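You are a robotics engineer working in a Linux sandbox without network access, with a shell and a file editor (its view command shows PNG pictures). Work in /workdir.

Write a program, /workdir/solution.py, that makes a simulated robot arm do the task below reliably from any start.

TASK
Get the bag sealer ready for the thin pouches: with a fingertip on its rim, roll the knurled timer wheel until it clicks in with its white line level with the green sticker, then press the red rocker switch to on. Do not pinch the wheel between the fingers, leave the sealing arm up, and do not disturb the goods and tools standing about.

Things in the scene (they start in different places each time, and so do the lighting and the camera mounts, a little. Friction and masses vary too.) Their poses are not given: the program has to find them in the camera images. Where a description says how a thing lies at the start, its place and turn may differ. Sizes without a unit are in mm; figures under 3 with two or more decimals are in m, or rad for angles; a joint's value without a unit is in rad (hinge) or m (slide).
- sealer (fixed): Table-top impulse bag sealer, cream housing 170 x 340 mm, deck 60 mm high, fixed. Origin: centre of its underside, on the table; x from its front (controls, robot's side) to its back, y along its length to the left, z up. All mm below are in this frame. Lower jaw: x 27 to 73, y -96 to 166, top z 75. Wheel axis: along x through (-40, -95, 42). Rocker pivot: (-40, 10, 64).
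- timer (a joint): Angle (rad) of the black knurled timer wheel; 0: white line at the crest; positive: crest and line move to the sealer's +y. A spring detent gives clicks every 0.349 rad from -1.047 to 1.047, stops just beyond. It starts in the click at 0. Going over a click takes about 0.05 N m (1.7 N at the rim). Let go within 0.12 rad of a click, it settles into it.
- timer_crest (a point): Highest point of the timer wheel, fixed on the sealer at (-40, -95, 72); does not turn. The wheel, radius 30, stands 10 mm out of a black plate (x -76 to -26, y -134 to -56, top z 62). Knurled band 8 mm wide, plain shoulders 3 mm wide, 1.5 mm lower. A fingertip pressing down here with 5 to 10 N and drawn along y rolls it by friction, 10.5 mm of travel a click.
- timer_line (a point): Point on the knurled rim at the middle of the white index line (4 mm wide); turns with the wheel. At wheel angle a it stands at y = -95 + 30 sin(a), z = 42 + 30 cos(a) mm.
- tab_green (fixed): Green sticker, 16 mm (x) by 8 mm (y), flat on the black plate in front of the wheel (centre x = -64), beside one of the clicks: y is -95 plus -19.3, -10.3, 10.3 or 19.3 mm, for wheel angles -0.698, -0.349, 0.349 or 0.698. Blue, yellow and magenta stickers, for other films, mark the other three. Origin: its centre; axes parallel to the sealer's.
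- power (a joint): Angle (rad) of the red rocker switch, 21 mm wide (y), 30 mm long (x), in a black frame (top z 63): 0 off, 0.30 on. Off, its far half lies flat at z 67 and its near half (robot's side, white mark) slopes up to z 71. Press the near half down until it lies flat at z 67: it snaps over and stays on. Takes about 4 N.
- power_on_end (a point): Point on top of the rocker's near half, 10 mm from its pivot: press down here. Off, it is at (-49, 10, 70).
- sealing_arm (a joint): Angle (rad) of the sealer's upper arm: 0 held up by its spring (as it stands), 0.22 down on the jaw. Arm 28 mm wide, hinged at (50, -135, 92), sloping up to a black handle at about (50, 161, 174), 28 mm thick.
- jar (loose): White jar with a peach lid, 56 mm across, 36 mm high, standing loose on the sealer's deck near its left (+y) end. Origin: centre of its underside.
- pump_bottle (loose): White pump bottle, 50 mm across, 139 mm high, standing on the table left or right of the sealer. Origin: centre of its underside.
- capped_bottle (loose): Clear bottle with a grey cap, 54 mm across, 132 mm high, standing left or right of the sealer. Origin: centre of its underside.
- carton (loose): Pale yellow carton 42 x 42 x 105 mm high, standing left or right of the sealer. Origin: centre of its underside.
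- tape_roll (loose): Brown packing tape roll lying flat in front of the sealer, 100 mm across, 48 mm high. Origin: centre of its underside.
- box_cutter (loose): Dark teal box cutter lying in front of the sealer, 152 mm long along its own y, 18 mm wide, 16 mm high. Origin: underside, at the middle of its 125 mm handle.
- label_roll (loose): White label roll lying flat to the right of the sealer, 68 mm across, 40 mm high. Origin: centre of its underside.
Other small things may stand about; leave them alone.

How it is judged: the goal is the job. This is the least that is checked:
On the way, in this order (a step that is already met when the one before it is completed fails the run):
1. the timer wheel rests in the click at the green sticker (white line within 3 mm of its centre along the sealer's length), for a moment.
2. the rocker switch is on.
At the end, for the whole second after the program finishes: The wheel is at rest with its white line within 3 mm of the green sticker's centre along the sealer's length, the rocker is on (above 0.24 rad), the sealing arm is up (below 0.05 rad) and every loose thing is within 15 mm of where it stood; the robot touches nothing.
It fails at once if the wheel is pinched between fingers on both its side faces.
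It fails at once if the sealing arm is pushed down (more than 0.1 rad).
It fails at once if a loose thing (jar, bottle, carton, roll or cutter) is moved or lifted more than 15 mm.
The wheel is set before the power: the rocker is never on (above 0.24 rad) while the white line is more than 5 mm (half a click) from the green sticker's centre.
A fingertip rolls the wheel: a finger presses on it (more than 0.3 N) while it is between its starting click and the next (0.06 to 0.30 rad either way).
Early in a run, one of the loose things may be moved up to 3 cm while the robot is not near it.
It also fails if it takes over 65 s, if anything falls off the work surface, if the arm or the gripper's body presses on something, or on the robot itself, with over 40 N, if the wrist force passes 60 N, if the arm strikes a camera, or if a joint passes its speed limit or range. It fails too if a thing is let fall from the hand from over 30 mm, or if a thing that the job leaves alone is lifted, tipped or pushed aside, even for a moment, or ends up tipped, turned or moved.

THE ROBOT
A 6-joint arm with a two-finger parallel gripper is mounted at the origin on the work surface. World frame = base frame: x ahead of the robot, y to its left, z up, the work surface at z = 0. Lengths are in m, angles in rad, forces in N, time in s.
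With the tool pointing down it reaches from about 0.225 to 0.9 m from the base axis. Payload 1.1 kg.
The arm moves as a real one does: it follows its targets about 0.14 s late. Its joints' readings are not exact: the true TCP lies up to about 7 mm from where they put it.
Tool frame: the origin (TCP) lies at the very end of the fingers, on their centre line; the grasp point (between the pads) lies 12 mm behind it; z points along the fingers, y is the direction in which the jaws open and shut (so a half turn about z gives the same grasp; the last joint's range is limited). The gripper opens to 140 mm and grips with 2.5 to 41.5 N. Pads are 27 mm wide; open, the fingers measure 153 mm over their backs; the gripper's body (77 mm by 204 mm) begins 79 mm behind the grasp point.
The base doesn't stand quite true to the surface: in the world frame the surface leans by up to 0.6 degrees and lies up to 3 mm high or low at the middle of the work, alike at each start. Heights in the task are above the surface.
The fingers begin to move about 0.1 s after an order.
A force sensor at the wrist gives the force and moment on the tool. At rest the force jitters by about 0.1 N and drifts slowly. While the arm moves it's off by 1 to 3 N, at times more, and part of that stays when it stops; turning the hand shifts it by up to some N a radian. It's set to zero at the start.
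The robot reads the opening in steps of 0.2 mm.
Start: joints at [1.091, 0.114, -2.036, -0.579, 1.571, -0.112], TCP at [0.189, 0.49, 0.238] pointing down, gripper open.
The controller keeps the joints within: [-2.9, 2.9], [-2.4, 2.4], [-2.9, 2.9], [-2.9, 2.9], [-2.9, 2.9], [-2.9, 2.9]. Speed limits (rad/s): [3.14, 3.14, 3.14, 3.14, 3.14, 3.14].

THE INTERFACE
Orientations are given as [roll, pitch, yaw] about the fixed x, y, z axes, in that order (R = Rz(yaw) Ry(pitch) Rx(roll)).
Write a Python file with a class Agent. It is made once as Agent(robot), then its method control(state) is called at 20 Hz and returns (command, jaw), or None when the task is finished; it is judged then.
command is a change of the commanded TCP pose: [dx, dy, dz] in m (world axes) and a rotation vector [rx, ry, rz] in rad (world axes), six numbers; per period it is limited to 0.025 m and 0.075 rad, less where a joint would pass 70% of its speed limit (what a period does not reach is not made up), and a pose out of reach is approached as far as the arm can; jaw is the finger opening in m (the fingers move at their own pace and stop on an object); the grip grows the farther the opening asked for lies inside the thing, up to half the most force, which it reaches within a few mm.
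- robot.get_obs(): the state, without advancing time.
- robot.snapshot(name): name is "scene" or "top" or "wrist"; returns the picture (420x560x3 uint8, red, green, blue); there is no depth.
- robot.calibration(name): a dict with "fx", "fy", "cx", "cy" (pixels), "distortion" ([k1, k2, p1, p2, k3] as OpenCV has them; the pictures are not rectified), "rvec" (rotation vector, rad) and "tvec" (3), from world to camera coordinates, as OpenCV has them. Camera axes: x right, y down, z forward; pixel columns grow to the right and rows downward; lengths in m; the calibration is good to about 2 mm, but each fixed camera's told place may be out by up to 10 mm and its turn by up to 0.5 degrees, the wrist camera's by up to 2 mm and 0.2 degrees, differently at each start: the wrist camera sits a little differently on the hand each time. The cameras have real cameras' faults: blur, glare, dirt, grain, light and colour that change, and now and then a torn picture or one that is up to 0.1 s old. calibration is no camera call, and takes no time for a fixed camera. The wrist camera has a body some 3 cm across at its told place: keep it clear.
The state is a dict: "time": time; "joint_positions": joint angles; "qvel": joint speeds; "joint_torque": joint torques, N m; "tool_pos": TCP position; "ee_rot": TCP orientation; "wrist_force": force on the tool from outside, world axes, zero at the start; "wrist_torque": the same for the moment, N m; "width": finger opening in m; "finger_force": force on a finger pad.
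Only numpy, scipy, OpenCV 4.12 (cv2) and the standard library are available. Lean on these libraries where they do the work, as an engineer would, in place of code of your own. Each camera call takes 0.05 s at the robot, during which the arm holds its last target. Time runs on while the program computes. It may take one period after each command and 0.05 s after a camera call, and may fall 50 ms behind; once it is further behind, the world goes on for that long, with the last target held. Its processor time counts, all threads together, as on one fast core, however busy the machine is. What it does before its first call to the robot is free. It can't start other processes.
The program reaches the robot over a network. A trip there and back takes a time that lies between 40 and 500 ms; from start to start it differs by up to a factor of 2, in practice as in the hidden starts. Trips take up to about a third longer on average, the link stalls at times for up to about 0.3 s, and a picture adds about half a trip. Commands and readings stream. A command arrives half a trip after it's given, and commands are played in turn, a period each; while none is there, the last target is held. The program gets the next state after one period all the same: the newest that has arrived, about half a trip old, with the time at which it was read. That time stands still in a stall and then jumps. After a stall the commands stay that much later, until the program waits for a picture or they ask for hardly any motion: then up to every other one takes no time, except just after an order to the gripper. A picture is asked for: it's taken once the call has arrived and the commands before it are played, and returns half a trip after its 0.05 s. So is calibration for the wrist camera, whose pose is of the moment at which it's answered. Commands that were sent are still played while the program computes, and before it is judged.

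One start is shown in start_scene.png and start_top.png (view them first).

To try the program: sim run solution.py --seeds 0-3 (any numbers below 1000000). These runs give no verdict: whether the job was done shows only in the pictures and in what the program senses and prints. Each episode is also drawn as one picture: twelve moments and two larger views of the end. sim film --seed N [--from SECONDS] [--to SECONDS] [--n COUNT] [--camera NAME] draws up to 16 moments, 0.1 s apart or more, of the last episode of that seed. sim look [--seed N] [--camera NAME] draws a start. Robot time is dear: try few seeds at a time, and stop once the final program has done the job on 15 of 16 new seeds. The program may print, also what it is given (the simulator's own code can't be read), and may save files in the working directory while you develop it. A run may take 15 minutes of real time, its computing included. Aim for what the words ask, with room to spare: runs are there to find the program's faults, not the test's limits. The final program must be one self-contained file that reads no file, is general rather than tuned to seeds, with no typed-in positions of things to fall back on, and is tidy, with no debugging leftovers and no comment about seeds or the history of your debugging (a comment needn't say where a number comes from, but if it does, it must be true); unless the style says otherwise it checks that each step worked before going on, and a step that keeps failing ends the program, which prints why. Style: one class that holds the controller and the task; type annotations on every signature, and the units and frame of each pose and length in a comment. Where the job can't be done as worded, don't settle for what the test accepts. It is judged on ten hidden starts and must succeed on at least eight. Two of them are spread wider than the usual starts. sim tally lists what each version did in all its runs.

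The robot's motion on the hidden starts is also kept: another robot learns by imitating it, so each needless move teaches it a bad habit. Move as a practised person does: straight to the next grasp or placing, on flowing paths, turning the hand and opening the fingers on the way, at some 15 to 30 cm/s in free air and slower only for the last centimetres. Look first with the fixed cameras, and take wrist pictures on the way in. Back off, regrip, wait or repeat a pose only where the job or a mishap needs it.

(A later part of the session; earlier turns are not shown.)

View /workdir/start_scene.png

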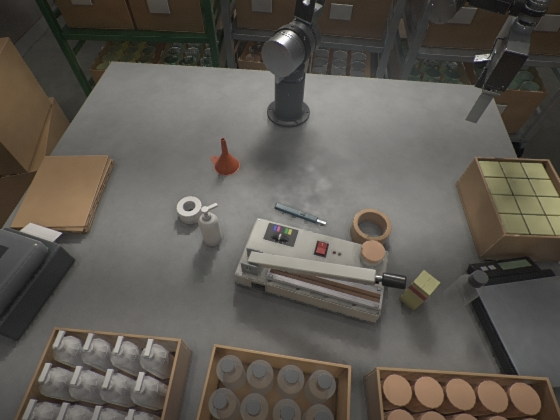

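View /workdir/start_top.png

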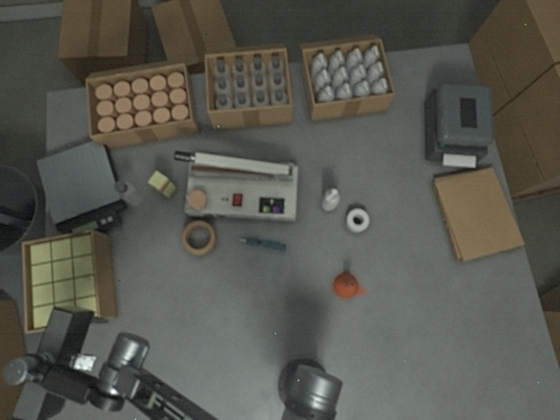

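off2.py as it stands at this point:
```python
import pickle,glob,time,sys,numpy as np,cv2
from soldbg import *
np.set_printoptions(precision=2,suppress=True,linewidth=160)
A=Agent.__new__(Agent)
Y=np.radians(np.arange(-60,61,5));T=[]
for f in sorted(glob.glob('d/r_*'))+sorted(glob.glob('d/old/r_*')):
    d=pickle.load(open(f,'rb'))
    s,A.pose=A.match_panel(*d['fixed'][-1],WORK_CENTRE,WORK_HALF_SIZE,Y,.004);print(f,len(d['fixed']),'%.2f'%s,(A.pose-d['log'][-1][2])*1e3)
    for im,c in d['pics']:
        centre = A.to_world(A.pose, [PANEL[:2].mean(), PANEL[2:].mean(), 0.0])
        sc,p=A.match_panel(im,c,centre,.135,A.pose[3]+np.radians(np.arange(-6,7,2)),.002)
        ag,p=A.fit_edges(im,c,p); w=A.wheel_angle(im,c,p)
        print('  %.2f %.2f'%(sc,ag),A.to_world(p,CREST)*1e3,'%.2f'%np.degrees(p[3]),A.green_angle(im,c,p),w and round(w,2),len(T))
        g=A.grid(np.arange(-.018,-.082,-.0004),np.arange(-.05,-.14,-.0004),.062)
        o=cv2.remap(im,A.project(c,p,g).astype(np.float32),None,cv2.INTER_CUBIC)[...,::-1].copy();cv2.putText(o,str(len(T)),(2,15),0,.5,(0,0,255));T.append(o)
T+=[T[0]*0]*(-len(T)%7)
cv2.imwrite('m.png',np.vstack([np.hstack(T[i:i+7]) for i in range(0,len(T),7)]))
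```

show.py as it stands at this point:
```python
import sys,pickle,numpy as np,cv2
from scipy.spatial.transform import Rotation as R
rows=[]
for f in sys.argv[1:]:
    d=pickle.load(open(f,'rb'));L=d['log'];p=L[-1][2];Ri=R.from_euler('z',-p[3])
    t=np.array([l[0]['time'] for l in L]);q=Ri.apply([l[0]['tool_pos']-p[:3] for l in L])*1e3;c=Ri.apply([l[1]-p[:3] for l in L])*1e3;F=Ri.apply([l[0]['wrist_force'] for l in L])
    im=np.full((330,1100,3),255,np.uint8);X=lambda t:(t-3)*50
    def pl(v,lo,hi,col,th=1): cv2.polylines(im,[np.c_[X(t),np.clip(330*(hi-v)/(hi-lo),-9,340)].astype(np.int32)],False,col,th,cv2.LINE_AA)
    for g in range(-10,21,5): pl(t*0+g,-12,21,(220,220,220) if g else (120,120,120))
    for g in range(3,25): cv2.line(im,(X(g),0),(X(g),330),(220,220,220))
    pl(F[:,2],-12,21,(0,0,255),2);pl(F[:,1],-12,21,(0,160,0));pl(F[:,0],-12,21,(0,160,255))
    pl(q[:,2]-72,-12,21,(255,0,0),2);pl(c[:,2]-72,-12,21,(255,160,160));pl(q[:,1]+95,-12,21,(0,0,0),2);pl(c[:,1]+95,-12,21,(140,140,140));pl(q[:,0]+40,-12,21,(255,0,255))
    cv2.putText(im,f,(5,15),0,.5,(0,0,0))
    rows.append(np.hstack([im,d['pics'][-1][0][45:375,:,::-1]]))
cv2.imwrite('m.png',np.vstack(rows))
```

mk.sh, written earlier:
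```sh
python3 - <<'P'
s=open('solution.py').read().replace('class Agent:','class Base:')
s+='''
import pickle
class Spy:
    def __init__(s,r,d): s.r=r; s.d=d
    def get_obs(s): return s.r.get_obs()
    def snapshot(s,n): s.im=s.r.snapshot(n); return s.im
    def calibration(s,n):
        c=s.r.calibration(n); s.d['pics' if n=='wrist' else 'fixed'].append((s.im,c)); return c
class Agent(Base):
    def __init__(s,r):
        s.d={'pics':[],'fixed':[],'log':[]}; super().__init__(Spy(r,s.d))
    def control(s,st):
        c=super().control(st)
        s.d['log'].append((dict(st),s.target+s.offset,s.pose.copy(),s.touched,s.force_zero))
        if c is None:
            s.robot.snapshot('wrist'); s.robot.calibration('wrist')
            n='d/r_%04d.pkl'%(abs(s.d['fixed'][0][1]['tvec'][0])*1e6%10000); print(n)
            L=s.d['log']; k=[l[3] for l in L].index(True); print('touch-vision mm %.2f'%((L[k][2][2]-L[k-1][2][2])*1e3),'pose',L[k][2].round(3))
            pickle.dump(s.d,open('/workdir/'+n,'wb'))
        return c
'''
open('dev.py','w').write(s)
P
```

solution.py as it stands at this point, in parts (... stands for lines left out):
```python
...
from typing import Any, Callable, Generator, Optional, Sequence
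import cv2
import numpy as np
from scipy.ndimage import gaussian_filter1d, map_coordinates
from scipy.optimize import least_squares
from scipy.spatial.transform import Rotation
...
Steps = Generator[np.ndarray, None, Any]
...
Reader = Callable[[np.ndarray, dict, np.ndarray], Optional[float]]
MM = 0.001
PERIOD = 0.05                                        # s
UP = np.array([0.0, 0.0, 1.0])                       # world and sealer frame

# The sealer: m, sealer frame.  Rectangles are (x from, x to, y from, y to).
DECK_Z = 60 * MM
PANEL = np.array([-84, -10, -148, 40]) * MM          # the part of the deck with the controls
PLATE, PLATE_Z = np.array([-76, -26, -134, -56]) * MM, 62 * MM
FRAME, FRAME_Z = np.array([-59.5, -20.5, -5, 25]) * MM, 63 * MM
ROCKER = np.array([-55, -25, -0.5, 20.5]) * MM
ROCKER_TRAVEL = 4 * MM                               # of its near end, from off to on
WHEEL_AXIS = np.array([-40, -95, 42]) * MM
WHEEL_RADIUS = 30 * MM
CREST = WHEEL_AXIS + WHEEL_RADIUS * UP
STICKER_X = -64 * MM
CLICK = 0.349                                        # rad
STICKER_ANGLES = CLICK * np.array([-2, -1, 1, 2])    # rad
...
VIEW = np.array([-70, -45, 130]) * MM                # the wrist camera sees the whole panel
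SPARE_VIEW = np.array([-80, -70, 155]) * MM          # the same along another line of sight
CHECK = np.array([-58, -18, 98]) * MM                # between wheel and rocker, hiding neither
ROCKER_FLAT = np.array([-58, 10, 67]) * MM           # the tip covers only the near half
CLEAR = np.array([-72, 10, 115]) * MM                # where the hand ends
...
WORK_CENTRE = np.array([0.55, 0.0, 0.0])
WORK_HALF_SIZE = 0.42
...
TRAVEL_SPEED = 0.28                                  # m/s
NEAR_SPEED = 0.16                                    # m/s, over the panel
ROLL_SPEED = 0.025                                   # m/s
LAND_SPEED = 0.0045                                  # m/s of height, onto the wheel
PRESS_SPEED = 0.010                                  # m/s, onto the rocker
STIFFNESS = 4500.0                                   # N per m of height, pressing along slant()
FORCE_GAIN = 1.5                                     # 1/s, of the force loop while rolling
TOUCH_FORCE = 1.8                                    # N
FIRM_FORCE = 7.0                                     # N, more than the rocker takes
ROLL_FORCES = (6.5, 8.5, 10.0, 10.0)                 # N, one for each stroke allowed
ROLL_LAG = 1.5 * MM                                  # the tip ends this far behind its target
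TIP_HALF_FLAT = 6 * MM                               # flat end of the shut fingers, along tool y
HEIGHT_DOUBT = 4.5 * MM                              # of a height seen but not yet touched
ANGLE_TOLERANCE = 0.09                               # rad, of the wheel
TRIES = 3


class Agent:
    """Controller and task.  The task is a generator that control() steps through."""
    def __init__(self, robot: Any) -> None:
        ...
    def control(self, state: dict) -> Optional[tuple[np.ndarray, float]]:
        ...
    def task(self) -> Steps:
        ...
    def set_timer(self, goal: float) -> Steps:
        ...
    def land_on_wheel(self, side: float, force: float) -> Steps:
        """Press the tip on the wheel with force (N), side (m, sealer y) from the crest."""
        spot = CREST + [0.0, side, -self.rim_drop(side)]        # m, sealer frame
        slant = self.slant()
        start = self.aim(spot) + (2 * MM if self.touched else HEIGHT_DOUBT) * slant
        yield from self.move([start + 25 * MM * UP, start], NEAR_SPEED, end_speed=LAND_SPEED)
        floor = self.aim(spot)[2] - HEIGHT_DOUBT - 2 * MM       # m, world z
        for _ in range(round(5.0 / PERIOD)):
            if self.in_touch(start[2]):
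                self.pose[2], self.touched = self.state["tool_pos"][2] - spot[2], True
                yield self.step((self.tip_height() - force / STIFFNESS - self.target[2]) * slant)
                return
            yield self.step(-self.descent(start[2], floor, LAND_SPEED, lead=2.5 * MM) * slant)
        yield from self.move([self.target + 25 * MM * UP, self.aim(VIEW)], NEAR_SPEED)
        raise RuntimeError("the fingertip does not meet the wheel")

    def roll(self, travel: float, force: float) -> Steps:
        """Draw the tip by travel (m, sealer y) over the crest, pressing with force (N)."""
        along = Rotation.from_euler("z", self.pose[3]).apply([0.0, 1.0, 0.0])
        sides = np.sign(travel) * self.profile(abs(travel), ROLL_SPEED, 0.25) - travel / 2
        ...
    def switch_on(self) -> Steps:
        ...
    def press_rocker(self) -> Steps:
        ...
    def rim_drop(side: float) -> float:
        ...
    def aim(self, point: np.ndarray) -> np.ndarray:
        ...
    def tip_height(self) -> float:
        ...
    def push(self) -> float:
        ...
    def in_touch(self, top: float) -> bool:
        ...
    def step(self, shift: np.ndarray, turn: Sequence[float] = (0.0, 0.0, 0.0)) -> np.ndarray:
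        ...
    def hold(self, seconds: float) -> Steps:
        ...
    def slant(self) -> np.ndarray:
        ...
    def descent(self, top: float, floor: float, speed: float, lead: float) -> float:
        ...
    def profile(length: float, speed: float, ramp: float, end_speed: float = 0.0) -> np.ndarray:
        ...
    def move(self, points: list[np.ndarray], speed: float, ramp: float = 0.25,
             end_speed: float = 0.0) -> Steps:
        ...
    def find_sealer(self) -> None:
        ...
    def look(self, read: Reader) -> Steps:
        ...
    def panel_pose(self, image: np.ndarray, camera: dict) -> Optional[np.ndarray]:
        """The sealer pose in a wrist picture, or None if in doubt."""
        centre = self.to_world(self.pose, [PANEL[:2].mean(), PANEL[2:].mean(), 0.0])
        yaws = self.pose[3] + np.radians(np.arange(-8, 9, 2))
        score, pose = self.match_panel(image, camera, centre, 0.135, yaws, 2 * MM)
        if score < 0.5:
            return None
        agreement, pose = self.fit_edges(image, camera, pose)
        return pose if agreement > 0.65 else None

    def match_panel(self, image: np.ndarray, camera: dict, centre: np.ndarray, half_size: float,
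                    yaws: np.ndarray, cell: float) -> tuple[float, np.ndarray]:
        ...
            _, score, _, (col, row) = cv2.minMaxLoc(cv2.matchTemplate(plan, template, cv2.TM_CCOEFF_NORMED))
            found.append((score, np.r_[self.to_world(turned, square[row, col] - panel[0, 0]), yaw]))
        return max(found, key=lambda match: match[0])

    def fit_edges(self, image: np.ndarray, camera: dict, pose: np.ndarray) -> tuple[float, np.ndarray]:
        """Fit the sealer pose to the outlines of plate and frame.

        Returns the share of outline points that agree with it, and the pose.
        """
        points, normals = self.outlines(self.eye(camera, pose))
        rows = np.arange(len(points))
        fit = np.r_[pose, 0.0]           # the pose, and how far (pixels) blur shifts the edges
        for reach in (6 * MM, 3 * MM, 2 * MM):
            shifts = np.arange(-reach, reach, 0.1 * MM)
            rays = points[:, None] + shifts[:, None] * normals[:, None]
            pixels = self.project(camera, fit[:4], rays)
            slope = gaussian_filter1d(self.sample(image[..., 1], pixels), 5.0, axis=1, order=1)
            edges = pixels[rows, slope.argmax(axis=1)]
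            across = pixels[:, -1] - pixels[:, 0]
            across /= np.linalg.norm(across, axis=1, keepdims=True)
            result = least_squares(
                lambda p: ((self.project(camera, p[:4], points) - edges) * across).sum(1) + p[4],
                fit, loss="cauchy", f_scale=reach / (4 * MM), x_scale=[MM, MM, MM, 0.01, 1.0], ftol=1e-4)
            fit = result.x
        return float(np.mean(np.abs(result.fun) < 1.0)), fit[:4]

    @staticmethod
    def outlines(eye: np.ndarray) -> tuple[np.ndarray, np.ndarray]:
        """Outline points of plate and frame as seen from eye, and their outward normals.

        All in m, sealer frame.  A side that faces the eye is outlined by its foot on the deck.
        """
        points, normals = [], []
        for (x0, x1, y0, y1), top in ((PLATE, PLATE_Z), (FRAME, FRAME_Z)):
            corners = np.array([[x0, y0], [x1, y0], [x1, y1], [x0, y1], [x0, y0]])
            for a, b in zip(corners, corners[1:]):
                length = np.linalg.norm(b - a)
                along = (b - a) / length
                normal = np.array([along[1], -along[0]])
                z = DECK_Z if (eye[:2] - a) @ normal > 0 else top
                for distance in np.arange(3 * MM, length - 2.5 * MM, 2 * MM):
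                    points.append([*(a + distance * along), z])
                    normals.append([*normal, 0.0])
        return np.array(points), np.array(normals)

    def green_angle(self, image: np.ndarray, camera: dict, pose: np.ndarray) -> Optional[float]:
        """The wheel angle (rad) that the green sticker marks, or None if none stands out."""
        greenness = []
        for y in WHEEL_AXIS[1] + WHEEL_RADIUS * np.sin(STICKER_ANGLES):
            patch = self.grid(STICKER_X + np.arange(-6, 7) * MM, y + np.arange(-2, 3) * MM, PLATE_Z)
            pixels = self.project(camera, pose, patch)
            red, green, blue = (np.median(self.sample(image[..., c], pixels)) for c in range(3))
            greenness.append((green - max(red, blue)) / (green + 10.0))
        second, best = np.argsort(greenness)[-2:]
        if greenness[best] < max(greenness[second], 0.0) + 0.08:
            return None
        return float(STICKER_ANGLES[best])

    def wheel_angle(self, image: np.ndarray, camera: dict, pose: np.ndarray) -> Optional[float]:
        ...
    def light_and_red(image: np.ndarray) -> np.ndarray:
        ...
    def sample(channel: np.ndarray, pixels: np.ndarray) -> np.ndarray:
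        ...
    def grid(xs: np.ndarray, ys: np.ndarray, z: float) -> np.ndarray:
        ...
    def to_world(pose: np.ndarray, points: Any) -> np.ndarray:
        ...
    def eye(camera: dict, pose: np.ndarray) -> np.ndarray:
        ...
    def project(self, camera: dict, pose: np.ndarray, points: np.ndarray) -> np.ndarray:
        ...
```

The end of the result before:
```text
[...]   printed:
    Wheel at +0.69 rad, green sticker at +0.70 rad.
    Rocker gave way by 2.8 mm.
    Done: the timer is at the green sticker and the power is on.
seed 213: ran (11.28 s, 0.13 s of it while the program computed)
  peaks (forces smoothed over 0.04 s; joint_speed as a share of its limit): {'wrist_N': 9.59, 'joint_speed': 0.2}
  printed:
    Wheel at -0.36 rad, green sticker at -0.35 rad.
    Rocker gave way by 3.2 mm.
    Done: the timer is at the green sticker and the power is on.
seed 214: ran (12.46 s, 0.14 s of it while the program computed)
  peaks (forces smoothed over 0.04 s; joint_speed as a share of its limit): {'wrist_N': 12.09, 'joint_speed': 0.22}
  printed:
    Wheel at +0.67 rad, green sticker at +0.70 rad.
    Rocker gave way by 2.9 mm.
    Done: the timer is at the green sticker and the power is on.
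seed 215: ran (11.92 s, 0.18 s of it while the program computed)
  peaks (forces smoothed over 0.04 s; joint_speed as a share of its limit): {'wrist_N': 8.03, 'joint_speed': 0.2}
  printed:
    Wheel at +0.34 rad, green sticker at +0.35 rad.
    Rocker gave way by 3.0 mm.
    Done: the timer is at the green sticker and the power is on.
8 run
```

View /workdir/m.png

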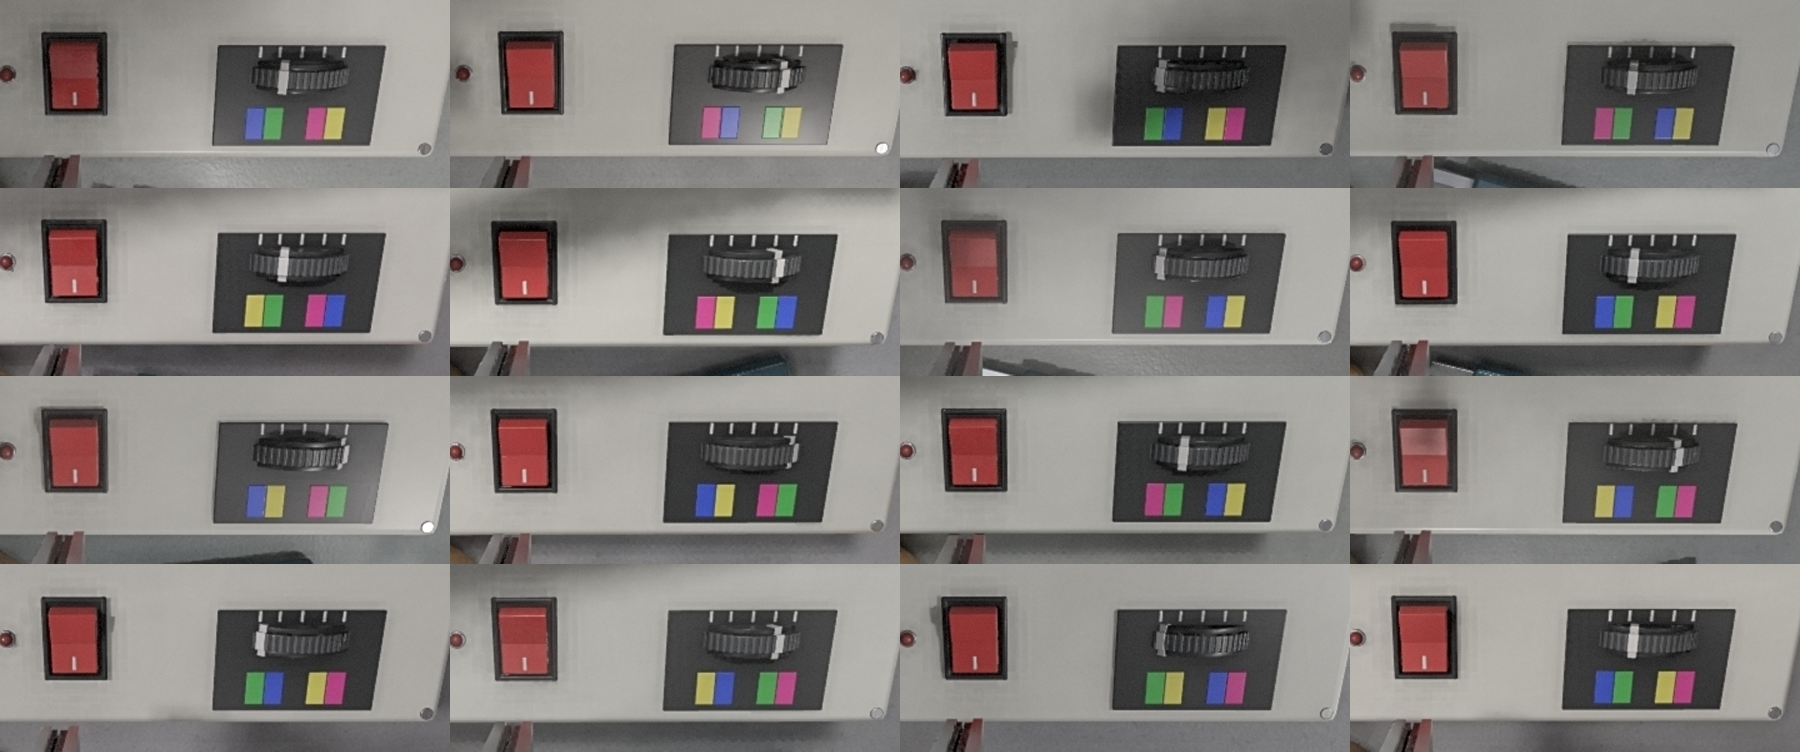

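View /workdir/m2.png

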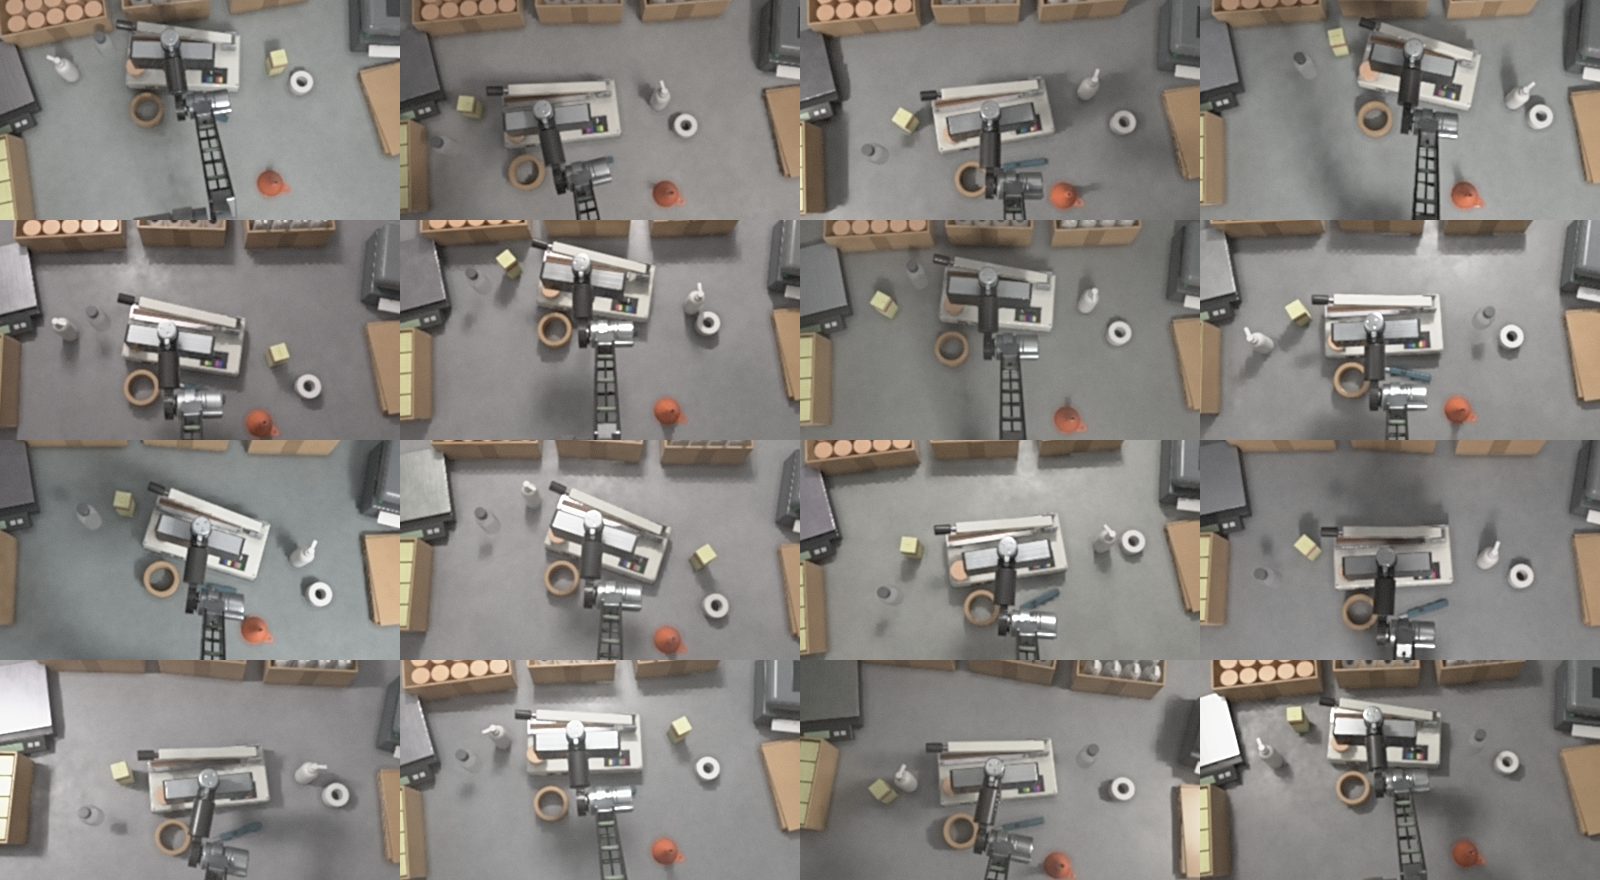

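```bash
cd /workdir; sh mk.sh; mv d/r_* d/old; sim run dev.py --seeds 202; python3 off2.py | head -5; python3 - <<'E'
import pickle,glob,numpy as np,cv2
from scipy.spatial.transform import Rotation as R
np.set_printoptions(precision=1,suppress=True,linewidth=220)
d=pickle.load(open(glob.glob('d/r_*')[0],'rb'));L=d['log'];p=L[-1][2];Ri=R.from_euler('z',-p[3])
k=np.argmax([np.linalg.norm(l[0]['wrist_force']) for l in L])
for l in L[k-22:k+22]: print('%.2f'%l[0]['time'],Ri.apply(l[1]-p[:3])*1e3,Ri.apply(l[0]['tool_pos']-p[:3])*1e3,Ri.apply(l[0]['wrist_force']),l[3])
cv2.imwrite('m2.png',cv2.resize(d['pics'][0][0][...,::-1],None,fx=2,fy=2,interpolation=cv2.INTER_CUBIC))
E
```

View /workdir/m2.png

```text
seed 202: ran (12.52 s, 0.24 s of it while the program computed)
  peaks (forces smoothed over 0.04 s; joint_speed as a share of its limit): {'wrist_N': 43.1, 'joint_speed': 0.23}
  printed:
    Wheel at +0.70 rad, green sticker at +0.70 rad.
    Rocker gave way by 2.7 mm.
    Done: the timer is at the green sticker and the power is on.
    d/r_3095.pkl
    touch-vision mm 7.39 pose [0.511 0.021 0.004 0.099]
seed 202 drawn, picture: /workdir/pics/film_45_202.png
1 run
d/r_3095.pkl 1 0.86 [  3.98  -0.58  -4.39 -11.09]
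ridge 85 34  0.84 0.83 [480.6  -77.06  69.  ] 5.69 0.698 0.01 0
ridge 62 3  0.83 0.96 [481.56 -76.78  75.08] 5.63 0.698 0.7 1
ridge 49 4  0.86 0.91 [477.54 -77.38  77.68] 5.81 0.698 0.69 2
d/old/r_0927.pkl 1 0.84 [-1.29  1.27 -5.54 -3.48]
5.78 [-34.4 -96.2  71.4] [ -37.1 -111.7   70.4] [-13.9  -7.6  15.8] True
5.85 [-34.4 -95.   71.5] [ -37.  -111.1   70.5] [-15.   -7.7  17.7] True
5.88 [-34.3 -93.8  71.5] [ -37.  -110.7   70.6] [-16.3  -7.3  18.3] True
5.95 [-34.2 -92.5  71.6] [ -36.9 -109.4   71. ] [-19.4  -7.2  20.6] True
5.97 [-34.2 -91.3  71.7] [ -36.9 -108.9   71.1] [-19.7  -7.   21.6] True
6.05 [-34.1 -90.1  71.7] [ -36.9 -107.1   71.5] [-22.3  -6.2  25.7] True
6.09 [-34.  -88.9  71.8] [ -36.9 -106.    71.7] [-24.2  -4.9  27.9] True
6.12 [-34.  -87.6  71.8] [ -36.9 -105.3   71.8] [-25.1  -4.2  29.3] True
6.17 [-33.9 -86.4  71.8] [ -36.9 -104.    72. ] [-24.1  -6.8  28.4] True
6.23 [-33.9 -85.5  71.7] [ -36.9 -102.5   72.1] [-25.7  -4.2  30.2] True
6.30 [-33.8 -84.8  71.7] [ -36.9 -100.3   72.1] [-26.7  -2.2  32.4] True
6.33 [-33.7 -84.6  71.7] [-36.9 -99.2  72.1] [-26.8  -0.7  32.8] True
6.40 [-33.7 -84.6  71.8] [-36.9 -95.8  71.9] [-25.3   1.2  32.2] True
6.44 [-33.6 -84.6  71.8] [-36.7 -94.7  71.9] [-23.7   0.1  28.1] True
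6.50 [-33.5 -84.6  71.9] [-36.7 -93.9  71.9] [-23.1  -2.5  27.6] True
6.53 [-33.5 -84.6  72. ] [-36.7 -93.7  71.9] [-22.4  -4.7  25.9] True
6.59 [-33.5 -84.6  72.1] [-36.6 -92.8  71.9] [-23.7  -5.2  27.9] True
6.64 [-33.5 -84.6  73.7] [-36.6 -91.9  72. ] [-24.8  -3.8  30.5] True
6.68 [-33.8 -83.8  77.3] [-36.6 -91.1  72. ] [-25.4  -2.4  30.8] True
6.73 [-34.9 -81.   82.4] [-36.6 -90.1  72. ] [-26.2  -1.3  32.1] True
6.78 [-36.9 -75.8  87. ] [-36.6 -89.4  71.9] [-26.5  -0.6  33. ] True
6.84 [-39.3 -69.6  90.3] [-36.6 -88.6  71.9] [-26.4   0.7  33. ] True
6.89 [-41.8 -63.   92.7] [-36.6 -88.3  71.9] [-27.    1.5  32.9] True
6.94 [-44.4 -56.2  94.4] [-36.6 -88.   71.9] [-27.2   1.9  32.2] True
6.97 [-47.  -49.4  95.7] [-36.6 -87.9  71.9] [-26.5   1.6  31.1] True
7.02 [-49.7 -42.5  96.6] [-36.7 -87.4  72. ] [-23.1   1.6  26. ] True
7.08 [-52.4 -35.6  97.2] [-36.5 -85.5  72.7] [ 0.7  0.5 -0.6] True
7.14 [-55.  -28.8  97.7] [-35.5 -83.5  76.5] [ 0.6 -0.5  0.6] True
7.20 [-57.1 -23.3  97.9] [-35.8 -79.7  81.6] [ 1.3 -0.6  0.2] True
7.24 [-58.4 -19.8  98. ] [-36.4 -75.8  85.6] [ 1.1 -0.8  0.7] True
7.30 [-59.  -18.4  98. ] [-38.5 -68.8  90.3] [ 0.8 -0.6  0.5] True
7.35 [-59.1 -18.2  98. ] [-41.  -62.1  93. ] [0.9 0.2 0.5] True
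7.39 [-59.1 -18.2  98. ] [-43.4 -56.2  94.5] [ 0.9  0.2 -0.3] True
7.43 [-59.1 -18.2  98. ] [-45.8 -50.3  95.6] [-0.5 -0.7 -0.8] True
7.50 [-59.1 -18.2  98. ] [-49.7 -40.8  96.6] [0.8 0.8 1. ] True
7.54 [-59.1 -18.2  98. ] [-52.2 -35.   96.9] [0.7 0.3 0. ] True
7.59 [-59.  -17.7  97.7] [-55.  -28.7  97. ] [ 0.5  1.  -0.8] True
8.33 [-59.  -16.4  97.5] [-59.  -17.9  97.8] [-0.   0.1 -0. ] True
8.39 [-58.9 -13.1  96.8] [-59.  -17.9  97.8] [ 0.2 -0.1 -0.1] True
8.46 [-58.7  -8.   95.3] [-59.  -17.9  97.8] [ 0.  -0.2 -0.3] True
8.50 [-58.4  -2.1  92.7] [-59.  -17.9  97.8] [-0.  -0.1 -0.1] True
8.56 [-58.2   3.4  88.9] [-59.  -17.9  97.8] [ 0.2 -0.1 -0.2] True
8.61 [-58.1   7.4  83.8] [-59.  -17.9  97.8] [ 0.1 -0.1 -0.3] True
8.64 [-58.    9.3  78.8] [-59.  -17.9  97.8] [ 0.1 -0.1 -0.2] True
```

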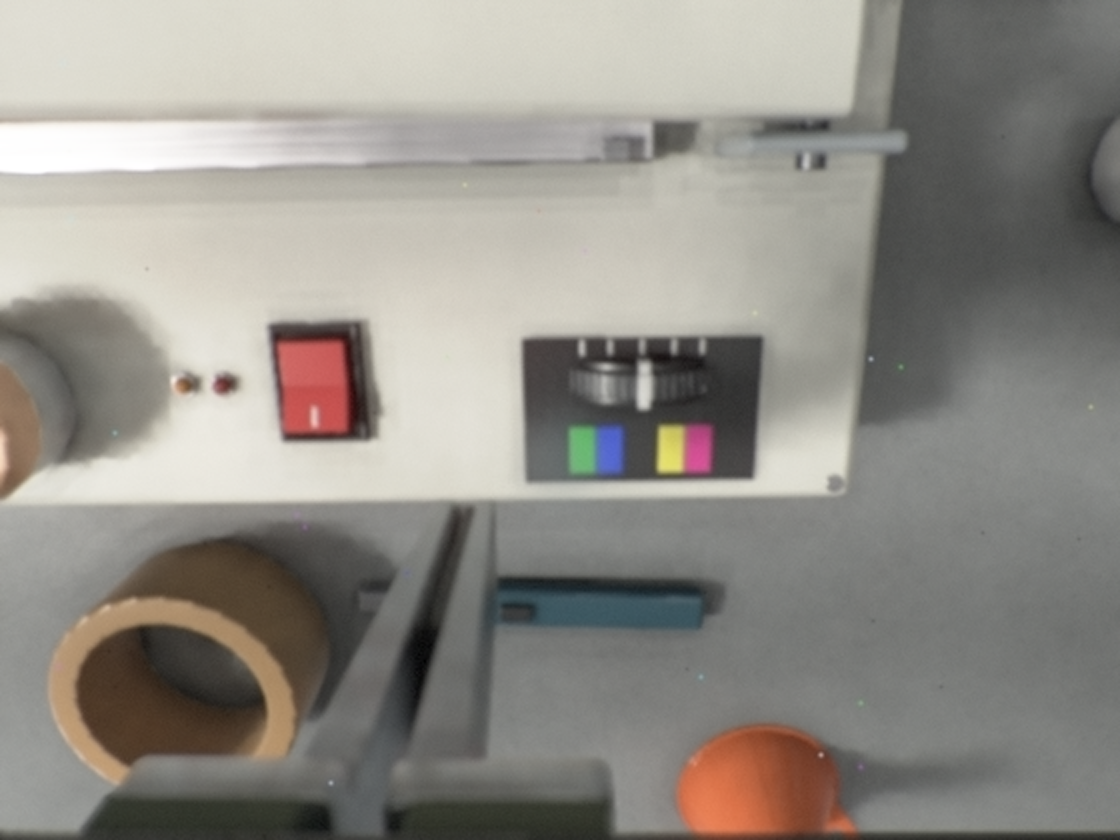

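```bash
cd /workdir; cp solution.py v1.py; python3 - <<'E'
s=open('solution.py').read()
def rep(a,b):
    global s
    assert s.count(a)==1,a
    s=s.replace(a,b)
rep('''FRAME, FRAME_Z = np.array([-59.5, -20.5, -5, 25]) * MM, 63 * MM
ROCKER = np.array([-55, -25, -0.5, 20.5]) * MM
''','''FRAME = np.array([-59.5, -20.5, -5, 25]) * MM
ROCKER = np.array([-55, -25, -0.5, 20.5]) * MM
# The rocker's left and near top edges when off; the wrist camera sees no side face there.
ROCKER_EDGES = np.array([[-25, 20.5, 67], [-40, 20.5, 67], [-53.4, 20.5, 71.2], [-53.4, -0.5, 71.2]]) * MM
''')
rep("Fit the sealer pose to the outlines of plate and frame.","Fit the sealer pose to the outlines of the black plate and the red rocker.")
rep('''        points, normals = self.outlines(self.eye(camera, pose))
''','''        points, normals, is_red = self.outlines(self.eye(camera, pose))
        light, redness = image[..., 1], cv2.subtract(image[..., 0], image[..., 1])
''')
rep('''            slope = gaussian_filter1d(self.sample(image[..., 1], pixels), 5.0, axis=1, order=1)
''','''            values = np.where(is_red[:, None], self.sample(redness, pixels), self.sample(light, pixels))
            slope = gaussian_filter1d(values, 5.0, axis=1, order=1)
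''')
rep("        Returns the share of outline points that agree with it, and the pose.","        Returns the share of outline points that agree, on the worse of the two, and the pose.")
rep("        return float(np.mean(np.abs(result.fun) < 1.0)), fit[:4]","        agrees = np.abs(result.fun) < 1.0\n        return float(min(agrees[is_red].mean(), agrees[~is_red].mean())), fit[:4]")
a=s.index("    def outlines(");b=s.index("    def green_angle")
s=s[:a]+'''    def outlines(eye: np.ndarray) -> tuple[np.ndarray, np.ndarray, np.ndarray]:
        """Outline points as seen from eye, their dark-to-bright normals, and which are the rocker's.

        All in m, sealer frame.  A side of the plate that faces the eye is outlined by its foot.
        """
        x0, x1, y0, y1 = PLATE
        plate = np.array([[x, y, PLATE_Z] for x, y in ((x0, y0), (x1, y0), (x1, y1), (x0, y1), (x0, y0))])
        points, normals, is_red = [], [], []
        for corners, red in ((plate, False), (ROCKER_EDGES, True)):
            for a, b in zip(corners, corners[1:]):
                length = np.linalg.norm(b - a)
                along = (b - a) / length
                outward = np.cross(along, UP)
                drop = PLATE_Z - DECK_Z if not red and (eye - a) @ outward > 0 else 0.0
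                for distance in np.arange(2 * MM, length - 1.5 * MM, (1 if red else 2) * MM):
                    points.append(a + distance * along - drop * UP)
                    normals.append(-outward if red else outward)
                    is_red.append(red)
        return np.array(points), np.array(normals), np.array(is_red)

'''+s[b:]
open('solution.py','w').write(s)
E
cat > off3.py <<'E'
import pickle,glob,numpy as np,cv2,v1,solution
from solution import *
np.set_printoptions(precision=1,suppress=True,linewidth=160)
A=Agent.__new__(Agent);B=v1.Agent.__new__(v1.Agent)
Y=np.radians(np.arange(-60,61,5))
for f in sorted(glob.glob('d/r_*'))+sorted(glob.glob('d/old/r_*'))+sorted(glob.glob('d/p1*')):
    d=pickle.load(open(f,'rb')); p1='p1' in f
    s,A.pose=A.match_panel(*(d['top'] if p1 else d['fixed'][-1]),WORK_CENTRE,WORK_HALF_SIZE,Y,.004);z=0 if p1 else d['log'][-1][2][2];print(f)
    for im,c,*_ in d['pics'][:None if p1 else -1]:
        centre = A.to_world(A.pose, [PANEL[:2].mean(), PANEL[2:].mean(), 0.0])
        sc,p0=A.match_panel(im,c,centre,.135,A.pose[3]+np.radians(np.arange(-8,9,2)),.002)
        ag,p=A.fit_edges(im,c,p0); bg,q=B.fit_edges(im,c,p0)
        zs=[A.fit_edges(im,c,p0+[0,0,dz,0])[1][2] for dz in(-.005,.012)]
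        print('   new %.2f touch-vis %.1f  yaw %.2f | old %.2f %.1f yaw %.2f'%(ag,(z-p[2])*1e3,np.degrees(p[3]),bg,(z-q[2])*1e3,np.degrees(q[3])),(A.to_world(p,CREST)-A.to_world(q,CREST))[:2]*1e3,(np.array(zs)-p[2])*1e3,A.wheel_angle(im,c,p) and round(A.wheel_angle(im,c,p),2))
E
python3 off3.py
```

```text
d/r_3095.pkl
   new 0.99 touch-vis 2.6  yaw 5.99 | old 0.83 7.4 yaw 5.69 [1.1 0.7] [-0.  0.] 0.0
   new 1.00 touch-vis 1.3  yaw 5.82 | old 0.96 1.3 yaw 5.63 [-0.1  0. ] [ 0. -0.] 0.7
d/old/r_0927.pkl
   new 0.99 touch-vis 1.0  yaw -9.94 | old 0.92 0.8 yaw -10.12 [-0.1  0. ] [-0.  0.] -0.01
   new 0.98 touch-vis 0.7  yaw -9.91 | old 0.94 0.7 yaw -9.80 [-0.  -0.1] [ 0. -0.] -0.73
d/old/r_1418.pkl
   new 0.99 touch-vis 3.0  yaw -8.02 | old 0.93 2.7 yaw -8.27 [-0.1  0. ] [-0. -0.] -0.01
   new 0.99 touch-vis 2.4  yaw -7.92 | old 0.94 2.1 yaw -8.14 [-0.1  0. ] [0. 0.] -0.01
   new 0.99 touch-vis 2.8  yaw -8.09 | old 0.93 2.9 yaw -8.32 [0.  0.1] [-0. -0.] 0.7
d/old/r_1427.pkl
   new 0.97 touch-vis 3.1  yaw -16.50 | old 0.99 2.5 yaw -16.77 [-0.2  0. ] [0. 0.] -0.02
   new 1.00 touch-vis 1.7  yaw -16.50 | old 1.00 1.6 yaw -16.68 [-0.1  0. ] [-0. -0.] 0.33
d/old/r_2357.pkl
   new 0.98 touch-vis 1.9  yaw -11.61 | old 0.98 1.1 yaw -11.72 [-0.3 -0.1] [-0. -0.] -0.02
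   new 0.98 touch-vis 0.7  yaw -11.57 | old 0.98 0.2 yaw -11.67 [-0.3 -0.1] [ 0. -0.] 0.67
d/old/r_3560.pkl
   new 0.98 touch-vis 2.4  yaw 11.81 | old 1.00 1.8 yaw 11.68 [-0.2 -0.1] [0. 0.] -0.02
   new 0.99 touch-vis 1.4  yaw 11.75 | old 1.00 0.9 yaw 11.70 [-0.2 -0.2] [-0.  0.] 0.33
d/old/r_6440.pkl
   new 0.99 touch-vis 1.6  yaw 9.39 | old 0.99 1.0 yaw 9.05 [-0.2 -0. ] [-0. -0.] -0.01
   new 1.00 touch-vis 1.1  yaw 9.50 | old 0.99 1.1 yaw 9.19 [-0.1  0. ] [-0. -0.] 0.34
d/old/r_6824.pkl
   new 0.95 touch-vis 2.4  yaw -12.43 | old 0.92 2.1 yaw -12.65 [-0.1  0. ] [0. 0.] -0.01
   new 0.99 touch-vis 2.2  yaw -12.28 | old 0.93 2.8 yaw -12.60 [0.1 0. ] [ 0. -0.] 0.34
d/old/r_8438.pkl
   new 0.98 touch-vis 0.1  yaw -4.66 | old 0.92 -0.3 yaw -4.88 [-0.1  0. ] [ 0. -0.] -0.01
   new 0.96 touch-vis -0.6  yaw -4.40 | old 0.98 -0.4 yaw -4.69 [0.  0.1] [ 0. -0.] -0.02
   new 0.91 touch-vis -0.4  yaw -4.33 | old 0.97 -0.2 yaw -4.68 [0.  0.1] [-0. -0.] -0.37
   new 0.96 touch-vis 1.7  yaw -4.69 | old 0.99 1.1 yaw -4.92 [-0.3 -0.2] [0. 0.] -0.37
d/old/r_9401.pkl
   new 0.99 touch-vis 1.7  yaw -8.78 | old 0.96 1.9 yaw -8.95 [0.1 0. ] [-0.  0.] -0.01
   new 0.99 touch-vis 0.4  yaw -8.80 | old 0.99 0.5 yaw -8.92 [0. 0.] [-0. -0.] -0.36
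d/old/r_9975.pkl
   new 1.00 touch-vis 1.7  yaw 8.97 | old 0.95 1.8 yaw 8.78 [-0.  0.] [-0. -0.] -0.0
   new 1.00 touch-vis 0.9  yaw 9.03 | old 0.96 0.9 yaw 8.84 [-0.1  0. ] [ 0. -0.] -0.0
   new 1.00 touch-vis 0.9  yaw 9.06 | old 0.97 0.7 yaw 8.92 [-0.1 -0. ] [ 0. -0.] 0.0
   new 1.00 touch-vis 0.7  yaw 8.89 | old 0.97 0.7 yaw 8.75 [-0.1  0. ] [-0. -0.] 0.69
d/old/r_f.pkl
   new 0.99 touch-vis 1.2  yaw -9.94 | old 0.92 0.9 yaw -10.12 [-0.1  0. ] [-0.  0.] -0.01
   new 1.00 touch-vis 0.8  yaw -9.91 | old 0.95 0.7 yaw -9.78 [-0.  -0.1] [-0. -0.] None
   new 0.99 touch-vis 1.0  yaw -9.83 | old 0.99 0.9 yaw -9.79 [-0.1 -0. ] [-0. -0.] None
   new 0.99 touch-vis 0.7  yaw -9.80 | old 1.00 0.1 yaw -9.96 [-0.1  0. ] [-0. -0.] None
   new 0.99 touch-vis 0.7  yaw -9.77 | old 1.00 0.2 yaw -9.91 [-0.1  0. ] [-0.  0.] None
   new 0.98 touch-vis 0.8  yaw -9.97 | old 0.94 0.8 yaw -9.61 [-0.  -0.1] [0. 0.] -0.72
d/p1_0039.pkl
   new 1.00 touch-vis -5.0  yaw 2.27 | old 1.00 -5.2 yaw 2.15 [-0.  0.] [-0. -0.] -0.0
   new 1.00 touch-vis -5.0  yaw 2.30 | old 0.97 -5.2 yaw 2.20 [-0.1 -0. ] [ 0. -0.] -0.0
   new 1.00 touch-vis -5.6  yaw 2.26 | old 0.93 -6.6 yaw 2.29 [-0.3  0.1] [-0.   0.1] 0.01
   new 0.98 touch-vis -4.8  yaw 2.09 | old 0.99 -4.8 yaw 2.08 [0. 0.] [-0. -0.] -0.01
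d/p1_2832.pkl
   new 0.96 touch-vis -4.1  yaw 15.83 | old 0.94 -4.3 yaw 15.34 [-0.1  0.1] [-0.  0.] -0.01
   new 0.92 touch-vis -3.6  yaw 15.61 | old 0.98 -3.9 yaw 15.21 [-0.1 -0. ] [0. 0.] -0.01
   new 0.90 touch-vis -4.2  yaw 15.42 | old 0.97 -5.1 yaw 15.19 [-0.3  0. ] [-0.  0.] -0.01
   new 0.89 touch-vis -3.9  yaw 15.34 | old 0.94 -4.0 yaw 15.15 [-0.1 -0.1] [ 0. -0.] -0.01
d/p1_9338.pkl
   new 1.00 touch-vis -3.4  yaw -14.65 | old 0.98 -3.3 yaw -14.75 [-0.  0.] [0. 0.] -0.0
   new 1.00 touch-vis -3.3  yaw -14.65 | old 1.00 -3.6 yaw -14.76 [-0.1  0. ] [-0. -0.] -0.0
   new 0.94 touch-vis -3.6  yaw -14.64 | old 0.93 -4.6 yaw -14.84 [-0.3  0.2] [0. 0.] 0.0
   new 0.88 touch-vis -3.4  yaw -14.70 | old 0.98 -3.2 yaw -14.70 [0.1 0. ] [0. 0.] -0.01
```

```bash
cd /workdir; python3 - <<'E'
s=open('solution.py').read()
def rep(a,b):
    global s
    assert s.count(a)==1,a
    s=s.replace(a,b)
a=s.index("        slant = self.slant()\n");b=s.index("        yield from self.move([self.target + 25 * MM * UP, self.aim(VIEW)]")
s=s[:a]+'''        slant = self.slant()
        for _ in range(TRIES):
            start = self.aim(spot) + (2 * MM if self.touched else HEIGHT_DOUBT) * slant   # m, world
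            floor = self.aim(spot)[2] - HEIGHT_DOUBT                                      # m, world z
            yield from self.move([start + 25 * MM * UP, start], NEAR_SPEED, end_speed=LAND_SPEED)
            for _ in range(round(4.0 / PERIOD)):
                if self.in_touch(start[2]):
                    break
                yield self.step(-self.descent(start[2], floor, LAND_SPEED, lead=2.5 * MM) * slant)
            self.pose[2] = self.state["tool_pos"][2] - spot[2]
            # A touch before the slow descent is a bump, which may have pushed the tip aside.
            self.touched = self.in_touch(start[2]) and self.tip_height() < start[2]
            if self.touched:
                yield self.step((self.tip_height() - force / STIFFNESS - self.target[2]) * slant)
                return
            print("The wheel is not at the height seen: landing again.")
'''+s[b:]
rep("HEIGHT_DOUBT = 4.5 * MM","HEIGHT_DOUBT = 5.5 * MM")
rep("return pose if agreement > 0.65 else None","return pose if agreement > 0.7 else None")
rep("self.sample(light, pixels))","self.sample(light, pixels))")
open('solution.py','w').write(s)
E
sh mk.sh; mv d/r_* d/old; cp dev.py fault.py; cat >> fault.py <<'E'
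Dev=Agent
class Agent(Dev):
    def set_timer(s,goal):
        s.pose[2]-=0.005
        yield from super().set_timer(goal)
E
sim run fault.py --seeds 202;  mv d/r_3095.pkl d/r_f.pkl; sim run dev.py --seeds 202; python3 show.py d/r_*
```

View /workdir/m.png

```text
seed 202: ran (12.89 s, 0.19 s of it while the program computed)
  peaks (forces smoothed over 0.04 s; joint_speed as a share of its limit): {'wrist_N': 26.32, 'joint_speed': 0.23}
  printed:
    The wheel is not at the height seen: landing again.
    Wheel at +0.70 rad, green sticker at +0.70 rad.
    Rocker gave way by 2.6 mm.
    Done: the timer is at the green sticker and the power is on.
    d/r_3095.pkl
    touch-vision mm -0.23 pose [0.512 0.022 0.004 0.105]
seed 202 drawn, picture: /workdir/pics/film_46_202.png
1 run
seed 202: ran (13.19 s, 0.14 s of it while the program computed)
  peaks (forces smoothed over 0.04 s; joint_speed as a share of its limit): {'wrist_N': 8.89, 'joint_speed': 0.23}
  printed:
    Wheel at +0.70 rad, green sticker at +0.70 rad.
    Rocker gave way by 2.8 mm.
    Done: the timer is at the green sticker and the power is on.
    d/r_3095.pkl
    touch-vision mm 3.33 pose [0.512 0.022 0.005 0.105]
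seed 202 drawn, picture: /workdir/pics/film_47_202.png
1 run
```

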